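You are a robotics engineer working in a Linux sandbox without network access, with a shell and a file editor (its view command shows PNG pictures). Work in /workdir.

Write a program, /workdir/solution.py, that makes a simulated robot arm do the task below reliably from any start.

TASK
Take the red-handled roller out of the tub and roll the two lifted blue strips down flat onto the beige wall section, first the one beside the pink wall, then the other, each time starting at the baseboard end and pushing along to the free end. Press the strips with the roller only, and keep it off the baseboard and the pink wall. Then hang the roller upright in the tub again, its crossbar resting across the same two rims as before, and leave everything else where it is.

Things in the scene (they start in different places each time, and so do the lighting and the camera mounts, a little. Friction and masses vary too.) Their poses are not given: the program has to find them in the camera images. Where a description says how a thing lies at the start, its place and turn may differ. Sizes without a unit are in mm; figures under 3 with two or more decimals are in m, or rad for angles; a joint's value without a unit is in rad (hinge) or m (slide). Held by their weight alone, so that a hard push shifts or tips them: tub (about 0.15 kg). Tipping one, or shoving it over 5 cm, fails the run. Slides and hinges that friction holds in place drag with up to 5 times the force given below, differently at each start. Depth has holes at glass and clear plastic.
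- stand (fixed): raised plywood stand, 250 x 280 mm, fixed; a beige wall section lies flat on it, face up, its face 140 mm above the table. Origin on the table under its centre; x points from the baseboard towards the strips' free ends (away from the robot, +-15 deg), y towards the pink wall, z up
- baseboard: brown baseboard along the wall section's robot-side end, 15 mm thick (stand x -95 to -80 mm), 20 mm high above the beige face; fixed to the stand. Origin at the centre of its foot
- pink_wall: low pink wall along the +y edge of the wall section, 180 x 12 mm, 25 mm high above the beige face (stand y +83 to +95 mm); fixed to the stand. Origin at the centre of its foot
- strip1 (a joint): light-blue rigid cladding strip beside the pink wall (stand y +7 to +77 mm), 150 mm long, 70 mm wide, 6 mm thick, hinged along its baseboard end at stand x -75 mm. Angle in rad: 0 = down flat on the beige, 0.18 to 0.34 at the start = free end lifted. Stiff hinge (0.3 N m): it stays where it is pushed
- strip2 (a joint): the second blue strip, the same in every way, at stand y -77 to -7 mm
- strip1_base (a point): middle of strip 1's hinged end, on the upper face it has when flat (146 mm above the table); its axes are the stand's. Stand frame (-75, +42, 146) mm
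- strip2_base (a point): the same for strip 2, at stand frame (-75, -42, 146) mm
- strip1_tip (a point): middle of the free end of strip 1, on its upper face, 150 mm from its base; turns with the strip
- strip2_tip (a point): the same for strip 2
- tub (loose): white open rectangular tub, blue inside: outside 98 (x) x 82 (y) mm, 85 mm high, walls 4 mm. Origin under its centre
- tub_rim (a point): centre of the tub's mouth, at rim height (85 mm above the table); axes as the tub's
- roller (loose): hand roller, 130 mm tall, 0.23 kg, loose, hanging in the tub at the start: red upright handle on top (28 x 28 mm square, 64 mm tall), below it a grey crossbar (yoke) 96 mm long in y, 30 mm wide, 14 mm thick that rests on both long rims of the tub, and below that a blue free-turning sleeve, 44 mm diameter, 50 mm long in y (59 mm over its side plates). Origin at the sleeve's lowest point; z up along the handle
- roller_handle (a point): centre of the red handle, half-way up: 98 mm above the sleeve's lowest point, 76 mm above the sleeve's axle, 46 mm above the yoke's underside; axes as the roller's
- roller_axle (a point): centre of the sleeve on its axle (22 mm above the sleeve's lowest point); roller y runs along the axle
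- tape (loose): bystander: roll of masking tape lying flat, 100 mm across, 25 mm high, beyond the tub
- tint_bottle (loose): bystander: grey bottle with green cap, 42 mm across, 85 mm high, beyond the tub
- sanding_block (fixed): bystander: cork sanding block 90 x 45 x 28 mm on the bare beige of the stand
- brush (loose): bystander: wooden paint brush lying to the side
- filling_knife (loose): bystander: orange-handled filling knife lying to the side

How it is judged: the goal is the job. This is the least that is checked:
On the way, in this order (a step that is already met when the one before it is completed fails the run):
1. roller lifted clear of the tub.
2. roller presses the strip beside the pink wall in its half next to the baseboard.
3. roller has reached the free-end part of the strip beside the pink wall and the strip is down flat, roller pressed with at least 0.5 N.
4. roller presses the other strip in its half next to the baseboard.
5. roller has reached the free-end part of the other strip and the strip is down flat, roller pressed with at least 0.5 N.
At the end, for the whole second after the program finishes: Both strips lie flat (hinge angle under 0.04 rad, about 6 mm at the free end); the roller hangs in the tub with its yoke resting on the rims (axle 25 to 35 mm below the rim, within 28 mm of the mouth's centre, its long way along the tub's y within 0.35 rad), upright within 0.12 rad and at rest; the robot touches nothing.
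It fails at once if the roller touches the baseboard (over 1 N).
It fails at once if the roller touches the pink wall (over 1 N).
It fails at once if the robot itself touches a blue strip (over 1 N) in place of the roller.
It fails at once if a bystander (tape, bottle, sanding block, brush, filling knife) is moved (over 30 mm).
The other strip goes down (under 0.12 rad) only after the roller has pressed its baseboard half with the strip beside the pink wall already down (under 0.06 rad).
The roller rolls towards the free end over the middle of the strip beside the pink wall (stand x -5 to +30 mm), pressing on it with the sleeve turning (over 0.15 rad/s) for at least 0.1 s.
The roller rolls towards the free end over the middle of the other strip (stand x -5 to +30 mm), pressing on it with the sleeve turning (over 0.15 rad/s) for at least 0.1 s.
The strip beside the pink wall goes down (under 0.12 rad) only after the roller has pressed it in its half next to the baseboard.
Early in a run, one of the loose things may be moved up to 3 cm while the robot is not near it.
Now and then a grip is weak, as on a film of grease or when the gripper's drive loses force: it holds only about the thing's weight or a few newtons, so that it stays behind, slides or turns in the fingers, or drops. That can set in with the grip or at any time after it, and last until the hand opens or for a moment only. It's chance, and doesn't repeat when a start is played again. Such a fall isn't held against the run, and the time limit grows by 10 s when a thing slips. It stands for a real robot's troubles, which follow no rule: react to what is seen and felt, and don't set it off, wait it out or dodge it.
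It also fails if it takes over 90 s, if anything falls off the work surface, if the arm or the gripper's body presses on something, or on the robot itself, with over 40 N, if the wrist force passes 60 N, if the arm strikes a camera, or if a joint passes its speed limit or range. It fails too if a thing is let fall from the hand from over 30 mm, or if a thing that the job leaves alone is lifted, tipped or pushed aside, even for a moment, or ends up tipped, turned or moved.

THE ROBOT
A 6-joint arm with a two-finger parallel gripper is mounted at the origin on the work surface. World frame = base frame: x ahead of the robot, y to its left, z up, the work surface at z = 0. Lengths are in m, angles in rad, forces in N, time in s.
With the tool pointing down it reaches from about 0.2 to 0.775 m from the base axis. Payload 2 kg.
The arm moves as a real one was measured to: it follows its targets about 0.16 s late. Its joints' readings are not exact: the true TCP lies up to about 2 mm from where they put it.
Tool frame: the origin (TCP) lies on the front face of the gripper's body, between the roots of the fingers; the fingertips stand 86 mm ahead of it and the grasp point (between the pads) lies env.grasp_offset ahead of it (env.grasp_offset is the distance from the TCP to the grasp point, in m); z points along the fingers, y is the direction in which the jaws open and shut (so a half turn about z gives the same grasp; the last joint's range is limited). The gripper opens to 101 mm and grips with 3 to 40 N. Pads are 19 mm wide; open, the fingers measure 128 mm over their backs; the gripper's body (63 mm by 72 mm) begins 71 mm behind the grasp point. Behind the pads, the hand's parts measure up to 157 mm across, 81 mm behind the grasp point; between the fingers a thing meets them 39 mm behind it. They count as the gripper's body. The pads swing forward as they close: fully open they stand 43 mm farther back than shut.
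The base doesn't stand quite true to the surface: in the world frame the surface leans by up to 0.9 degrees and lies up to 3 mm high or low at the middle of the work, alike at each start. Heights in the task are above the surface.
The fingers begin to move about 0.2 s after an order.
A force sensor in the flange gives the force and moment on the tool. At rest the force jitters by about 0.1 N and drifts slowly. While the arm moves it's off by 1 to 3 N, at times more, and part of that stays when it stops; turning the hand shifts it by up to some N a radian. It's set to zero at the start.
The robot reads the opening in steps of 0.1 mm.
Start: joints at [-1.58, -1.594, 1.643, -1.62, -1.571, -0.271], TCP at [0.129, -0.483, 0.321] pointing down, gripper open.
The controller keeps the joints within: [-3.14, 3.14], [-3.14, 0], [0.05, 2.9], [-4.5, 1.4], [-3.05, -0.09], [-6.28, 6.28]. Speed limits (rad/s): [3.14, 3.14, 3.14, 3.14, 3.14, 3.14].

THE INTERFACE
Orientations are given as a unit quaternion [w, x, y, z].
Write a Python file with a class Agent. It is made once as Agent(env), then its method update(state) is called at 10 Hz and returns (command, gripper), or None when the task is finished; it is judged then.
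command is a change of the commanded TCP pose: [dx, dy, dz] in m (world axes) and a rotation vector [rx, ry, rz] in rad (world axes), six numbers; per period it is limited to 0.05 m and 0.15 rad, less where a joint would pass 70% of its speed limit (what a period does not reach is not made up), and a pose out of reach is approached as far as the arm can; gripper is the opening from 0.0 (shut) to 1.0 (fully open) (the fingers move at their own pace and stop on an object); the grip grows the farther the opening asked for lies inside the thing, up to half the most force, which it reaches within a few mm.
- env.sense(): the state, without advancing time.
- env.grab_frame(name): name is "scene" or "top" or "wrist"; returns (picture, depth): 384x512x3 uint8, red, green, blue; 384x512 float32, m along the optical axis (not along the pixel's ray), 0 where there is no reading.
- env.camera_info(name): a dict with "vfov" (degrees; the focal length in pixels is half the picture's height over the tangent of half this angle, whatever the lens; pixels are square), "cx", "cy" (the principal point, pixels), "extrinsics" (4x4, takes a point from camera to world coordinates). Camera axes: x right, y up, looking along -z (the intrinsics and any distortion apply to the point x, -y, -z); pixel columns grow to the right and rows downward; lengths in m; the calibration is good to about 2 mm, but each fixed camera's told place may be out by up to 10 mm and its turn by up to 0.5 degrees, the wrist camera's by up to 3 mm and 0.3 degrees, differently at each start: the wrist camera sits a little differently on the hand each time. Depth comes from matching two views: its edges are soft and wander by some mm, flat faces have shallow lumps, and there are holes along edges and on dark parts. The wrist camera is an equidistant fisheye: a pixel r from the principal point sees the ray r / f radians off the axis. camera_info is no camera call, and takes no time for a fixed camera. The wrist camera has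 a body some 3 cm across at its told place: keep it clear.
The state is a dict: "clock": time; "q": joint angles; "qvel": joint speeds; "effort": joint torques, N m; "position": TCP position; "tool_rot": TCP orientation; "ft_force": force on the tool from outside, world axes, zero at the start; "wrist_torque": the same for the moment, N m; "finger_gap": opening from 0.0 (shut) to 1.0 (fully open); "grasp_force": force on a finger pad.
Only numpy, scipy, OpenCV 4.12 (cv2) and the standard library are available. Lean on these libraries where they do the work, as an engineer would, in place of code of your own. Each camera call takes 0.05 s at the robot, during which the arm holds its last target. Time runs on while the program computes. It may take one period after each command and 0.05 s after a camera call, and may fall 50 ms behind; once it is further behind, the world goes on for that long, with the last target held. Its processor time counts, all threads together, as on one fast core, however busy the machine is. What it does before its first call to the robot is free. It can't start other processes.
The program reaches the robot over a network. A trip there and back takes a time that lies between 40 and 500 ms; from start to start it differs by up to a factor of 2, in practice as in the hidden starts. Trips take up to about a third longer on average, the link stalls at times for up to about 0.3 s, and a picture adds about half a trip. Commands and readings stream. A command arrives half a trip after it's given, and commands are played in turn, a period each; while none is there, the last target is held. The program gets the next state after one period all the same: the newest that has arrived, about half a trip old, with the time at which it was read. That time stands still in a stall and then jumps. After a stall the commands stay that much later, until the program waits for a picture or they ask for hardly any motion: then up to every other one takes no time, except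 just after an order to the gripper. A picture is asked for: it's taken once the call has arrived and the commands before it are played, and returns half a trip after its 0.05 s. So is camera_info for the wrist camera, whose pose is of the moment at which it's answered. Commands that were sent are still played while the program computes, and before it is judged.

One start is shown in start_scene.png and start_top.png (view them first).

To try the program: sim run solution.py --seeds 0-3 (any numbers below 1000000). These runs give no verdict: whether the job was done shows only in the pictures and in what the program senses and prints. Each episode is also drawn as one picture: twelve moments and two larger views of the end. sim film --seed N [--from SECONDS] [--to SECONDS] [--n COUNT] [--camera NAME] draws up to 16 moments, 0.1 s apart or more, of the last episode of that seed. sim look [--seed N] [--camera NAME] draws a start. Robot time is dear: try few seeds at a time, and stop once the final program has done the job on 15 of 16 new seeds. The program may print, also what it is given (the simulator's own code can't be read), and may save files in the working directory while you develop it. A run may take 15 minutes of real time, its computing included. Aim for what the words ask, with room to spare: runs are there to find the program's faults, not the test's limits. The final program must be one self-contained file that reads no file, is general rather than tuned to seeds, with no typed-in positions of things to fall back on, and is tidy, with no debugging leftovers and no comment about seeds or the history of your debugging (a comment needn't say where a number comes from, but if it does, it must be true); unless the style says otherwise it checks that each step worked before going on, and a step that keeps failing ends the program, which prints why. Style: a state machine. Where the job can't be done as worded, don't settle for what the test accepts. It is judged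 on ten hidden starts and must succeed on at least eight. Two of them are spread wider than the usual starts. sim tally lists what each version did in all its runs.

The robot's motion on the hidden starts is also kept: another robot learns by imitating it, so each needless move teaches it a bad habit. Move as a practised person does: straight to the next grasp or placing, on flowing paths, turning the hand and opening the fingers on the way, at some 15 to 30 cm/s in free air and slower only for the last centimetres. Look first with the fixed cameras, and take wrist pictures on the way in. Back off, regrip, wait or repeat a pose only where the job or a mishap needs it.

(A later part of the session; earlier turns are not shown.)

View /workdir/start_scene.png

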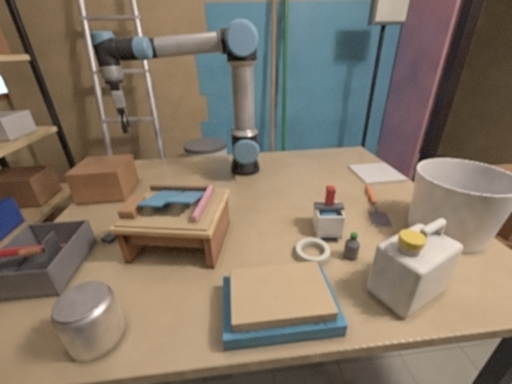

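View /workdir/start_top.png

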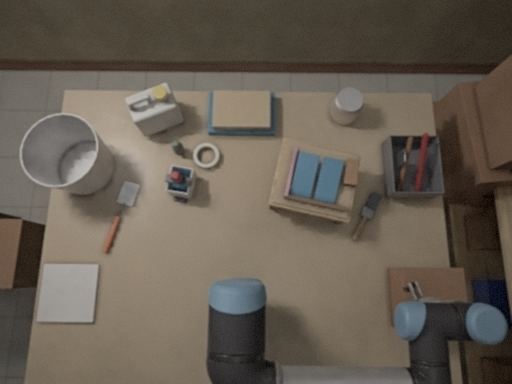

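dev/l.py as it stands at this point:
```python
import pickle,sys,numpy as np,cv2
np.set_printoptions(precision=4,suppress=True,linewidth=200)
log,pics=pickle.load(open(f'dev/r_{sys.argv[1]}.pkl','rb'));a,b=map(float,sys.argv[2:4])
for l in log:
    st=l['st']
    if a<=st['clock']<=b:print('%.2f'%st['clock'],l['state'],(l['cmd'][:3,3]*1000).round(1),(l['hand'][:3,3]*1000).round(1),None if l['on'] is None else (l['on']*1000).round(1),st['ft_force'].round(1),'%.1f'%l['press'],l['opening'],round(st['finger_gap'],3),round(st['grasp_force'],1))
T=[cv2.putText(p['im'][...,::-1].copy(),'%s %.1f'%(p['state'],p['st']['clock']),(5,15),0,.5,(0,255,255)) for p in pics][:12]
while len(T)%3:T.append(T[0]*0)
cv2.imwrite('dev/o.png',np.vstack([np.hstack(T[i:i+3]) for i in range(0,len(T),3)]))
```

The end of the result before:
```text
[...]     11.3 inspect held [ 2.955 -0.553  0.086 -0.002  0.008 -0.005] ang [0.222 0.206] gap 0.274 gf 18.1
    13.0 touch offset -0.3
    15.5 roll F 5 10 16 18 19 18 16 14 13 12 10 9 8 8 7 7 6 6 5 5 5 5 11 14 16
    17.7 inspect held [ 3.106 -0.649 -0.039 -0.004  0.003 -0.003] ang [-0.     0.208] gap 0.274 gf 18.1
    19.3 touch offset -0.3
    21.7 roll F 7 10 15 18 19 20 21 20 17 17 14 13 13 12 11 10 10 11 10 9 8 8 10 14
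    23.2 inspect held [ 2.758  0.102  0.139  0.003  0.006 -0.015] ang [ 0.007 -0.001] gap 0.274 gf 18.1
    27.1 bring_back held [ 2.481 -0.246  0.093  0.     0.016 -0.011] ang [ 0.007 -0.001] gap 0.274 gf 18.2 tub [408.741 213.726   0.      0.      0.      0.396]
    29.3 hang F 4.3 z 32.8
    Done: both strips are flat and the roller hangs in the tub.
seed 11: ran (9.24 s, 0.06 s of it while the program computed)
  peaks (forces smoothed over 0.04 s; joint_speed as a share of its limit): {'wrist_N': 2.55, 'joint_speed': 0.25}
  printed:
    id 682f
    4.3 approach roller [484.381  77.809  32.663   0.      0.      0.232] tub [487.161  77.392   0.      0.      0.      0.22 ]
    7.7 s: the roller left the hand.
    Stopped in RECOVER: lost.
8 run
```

```bash
cd /workdir; python3 dev/l.py 3bfa 4.8 9 | cut -c1-140; python3 dev/l.py 682f 5.8 10 | cut -c1-140; ls pics; sim film --seed 11 --from 6.3 --to 9.2 --n 12 --camera wrist; sim film --seed 6 --from 5 --to 7.7 --n 12 --camera wrist
```

```text
4.86 grasp [ 507.6 -305.9  200.2] [ 507.6 -305.9  201.1] None [ 1.5 -1.3  0.3] 0.3 0.0 0.649 0.0
4.96 grasp [ 507.6 -305.9  200.2] [ 507.6 -305.9  200.5] None [ 1.4 -1.2  0.2] 0.2 0.0 0.649 0.0
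5.06 grasp [ 507.6 -305.9  200.2] [ 507.6 -305.9  200.3] None [ 1.3 -1.4  0.4] 0.4 0.0 0.621 0.0
5.16 grasp [ 507.6 -305.9  200.2] [ 507.6 -305.9  200.2] None [ 1.2 -1.5  0.1] 0.1 0.0 0.495 0.0
5.26 grasp [ 507.6 -305.9  200.2] [ 507.6 -305.9  200.2] None [ 1.3 -1.5  0.2] 0.2 0.0 0.37 0.0
5.35 carry [ 507.6 -305.9  200.9] [ 507.6 -306.   200.4] [  75.3 -536.    33.2] [ 0.3 -1.   2.3] 2.3 0.0 0.277 17.4
5.45 carry [ 507.6 -305.9  203.8] [ 507.6 -306.   200.4] [  75.3 -535.9   33.2] [ 0. -1.  3.] 3.0 0.0 0.277 17.5
5.55 carry [ 507.6 -305.9  210.5] [ 507.6 -305.9  200.3] [  75.3 -535.9   33.1] [ 1.1 -1.5  1.3] 1.3 0.0 0.276 10.1
5.66 carry [ 507.6 -305.9  221.8] [ 507.6 -305.9  200.4] [  75.3 -535.9   33.2] [ 1.9 -1.8 -0.1] -0.1 0.0 0.276 7.0
5.76 carry [ 507.6 -305.9  236.9] [ 507.6 -305.9  201.3] [  75.2 -535.8   34.1] [ 0.8 -0.7  0. ] 0.0 0.0 0.276 6.9
5.86 carry [ 507.5 -305.5  254.4] [ 507.6 -305.9  204.3] [  75.2 -535.8   37.1] [ 2.2 -1.6 -1.8] -1.8 0.0 0.276 6.9
5.96 carry [ 507.2 -303.5  273.2] [ 507.6 -305.9  210.7] [  75.2 -535.7   43.5] [ 1.9 -0.8 -1.5] -1.5 0.0 0.276 6.9
6.06 carry [ 506.3 -298.7  293. ] [ 507.6 -305.9  221. ] [  75.2 -535.8   53.8] [ 1.8 -1.2 -0.9] -0.9 0.0 0.276 5.5
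6.16 carry [ 504.9 -290.6  314.1] [ 507.7 -305.9  235. ] [  75.3 -535.8   67.8] [ 1.6 -1.5 -1.7] -1.7 0.0 0.274 6.4
6.26 recover [ 504.9 -290.6  314.1] [ 507.7 -305.3  251.7] [  75.3 -535.2   84.5] [ 1.4 -0.8  0.6] 0.6 0.0 0.2 0.0
5.87 grasp [484.4  77.8 199.9] [484.3  77.8 205. ] None [ 0.8 -1.4  0.9] 0.9 0.0 0.649 0.0
5.96 grasp [484.4  77.8 199.9] [484.4  77.8 202.3] None [ 0.4 -0.9  0.8] 0.8 0.0 0.649 0.0
6.07 grasp [484.4  77.8 199.9] [484.4  77.8 200.7] None [ 0.2 -0.3  1.2] 1.2 0.0 0.649 0.0
6.17 grasp [484.4  77.8 199.9] [484.4  77.8 200.1] None [-0.5 -0.   0.8] 0.8 0.0 0.649 0.0
6.27 grasp [484.4  77.8 199.9] [484.4  77.8 199.9] None [-0.4 -0.   0.9] 0.9 0.0 0.63 0.0
6.37 grasp [484.4  77.8 199.9] [484.4  77.8 199.9] None [-0.5 -0.1  1.2] 1.2 0.0 0.506 0.0
6.47 grasp [484.4  77.8 199.9] [484.4  77.8 199.9] None [-0.5 -0.   1.2] 1.2 0.0 0.379 0.0
6.58 carry [484.4  77.8 200.5] [484.4  77.8 200. ] [ 27.8 258.6  32.8] [-1.  -0.3  2.4] 2.4 0.0 0.274 17.7
6.66 carry [484.4  77.8 203.4] [484.4  77.8 200. ] [ 27.8 258.6  32.8] [-1.  -0.2  3.1] 3.1 0.0 0.274 17.8
6.77 carry [484.4  77.8 210.2] [484.4  77.8 199.9] [ 27.8 258.6  32.7] [-0.6 -0.   1. ] 1.0 0.0 0.276 11.6
6.87 carry [484.4  77.8 221.4] [484.4  77.8 199.9] [ 27.7 258.6  32.7] [-0.7  0.1  1.4] 1.4 0.0 0.276 6.7
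6.96 carry [484.4  77.8 236.5] [484.4  77.8 200. ] [ 27.7 258.6  32.8] [0.  0.1 0.1] 0.1 0.0 0.276 6.5
7.08 carry [484.3  77.6 254.1] [484.4  77.8 200.9] [ 27.6 258.6  33.7] [-0.   0.5 -0. ] -0.0 0.0 0.276 6.5
7.17 carry [484.2  76.8 273.3] [484.3  77.8 204. ] [ 27.6 258.6  36.8] [-1.  -0.3 -0.3] -0.3 0.0 0.276 6.5
7.25 carry [483.7  74.7 294.2] [484.3  77.8 208.4] [ 27.6 258.6  41.2] [ 1.2  0.3 -0.9] -0.9 0.0 0.276 6.5
7.36 carry [482.9  71.2 317.1] [484.4  77.8 218.7] [ 27.6 258.6  51.5] [ 0.1 -0.1 -2.6] -2.6 0.0 0.276 6.1
7.44 carry [481.7  65.5 340.6] [484.5  77.8 229.7] [ 27.7 258.6  62.5] [-1.1 -0.8 -1. ] -1.0 0.0 0.276 6.1
7.57 carry [479.7  56.3 361.9] [484.6  77.5 250. ] [ 27.8 258.3  82.8] [-0.6 -0.6 -0.6] -0.6 0.0 0.241 0.0
7.66 recover [479.7  56.3 361.9] [484.5  76.7 267.1] [ 27.7 257.5  99.9] [0.1 1.1 0. ] 0.0 0.0 0.058 0.0
film_12_0.png
film_12_1.png
film_16_0.png
film_16_1.png
film_16_2.png
film_16_3.png
film_24_10.png
film_24_11.png
film_24_4.png
film_24_5.png
film_24_6.png
film_24_7.png
film_24_8.png
film_24_9.png
picture: /workdir/pics/part_0_11.png
picture: /workdir/pics/part_1_6.png
```

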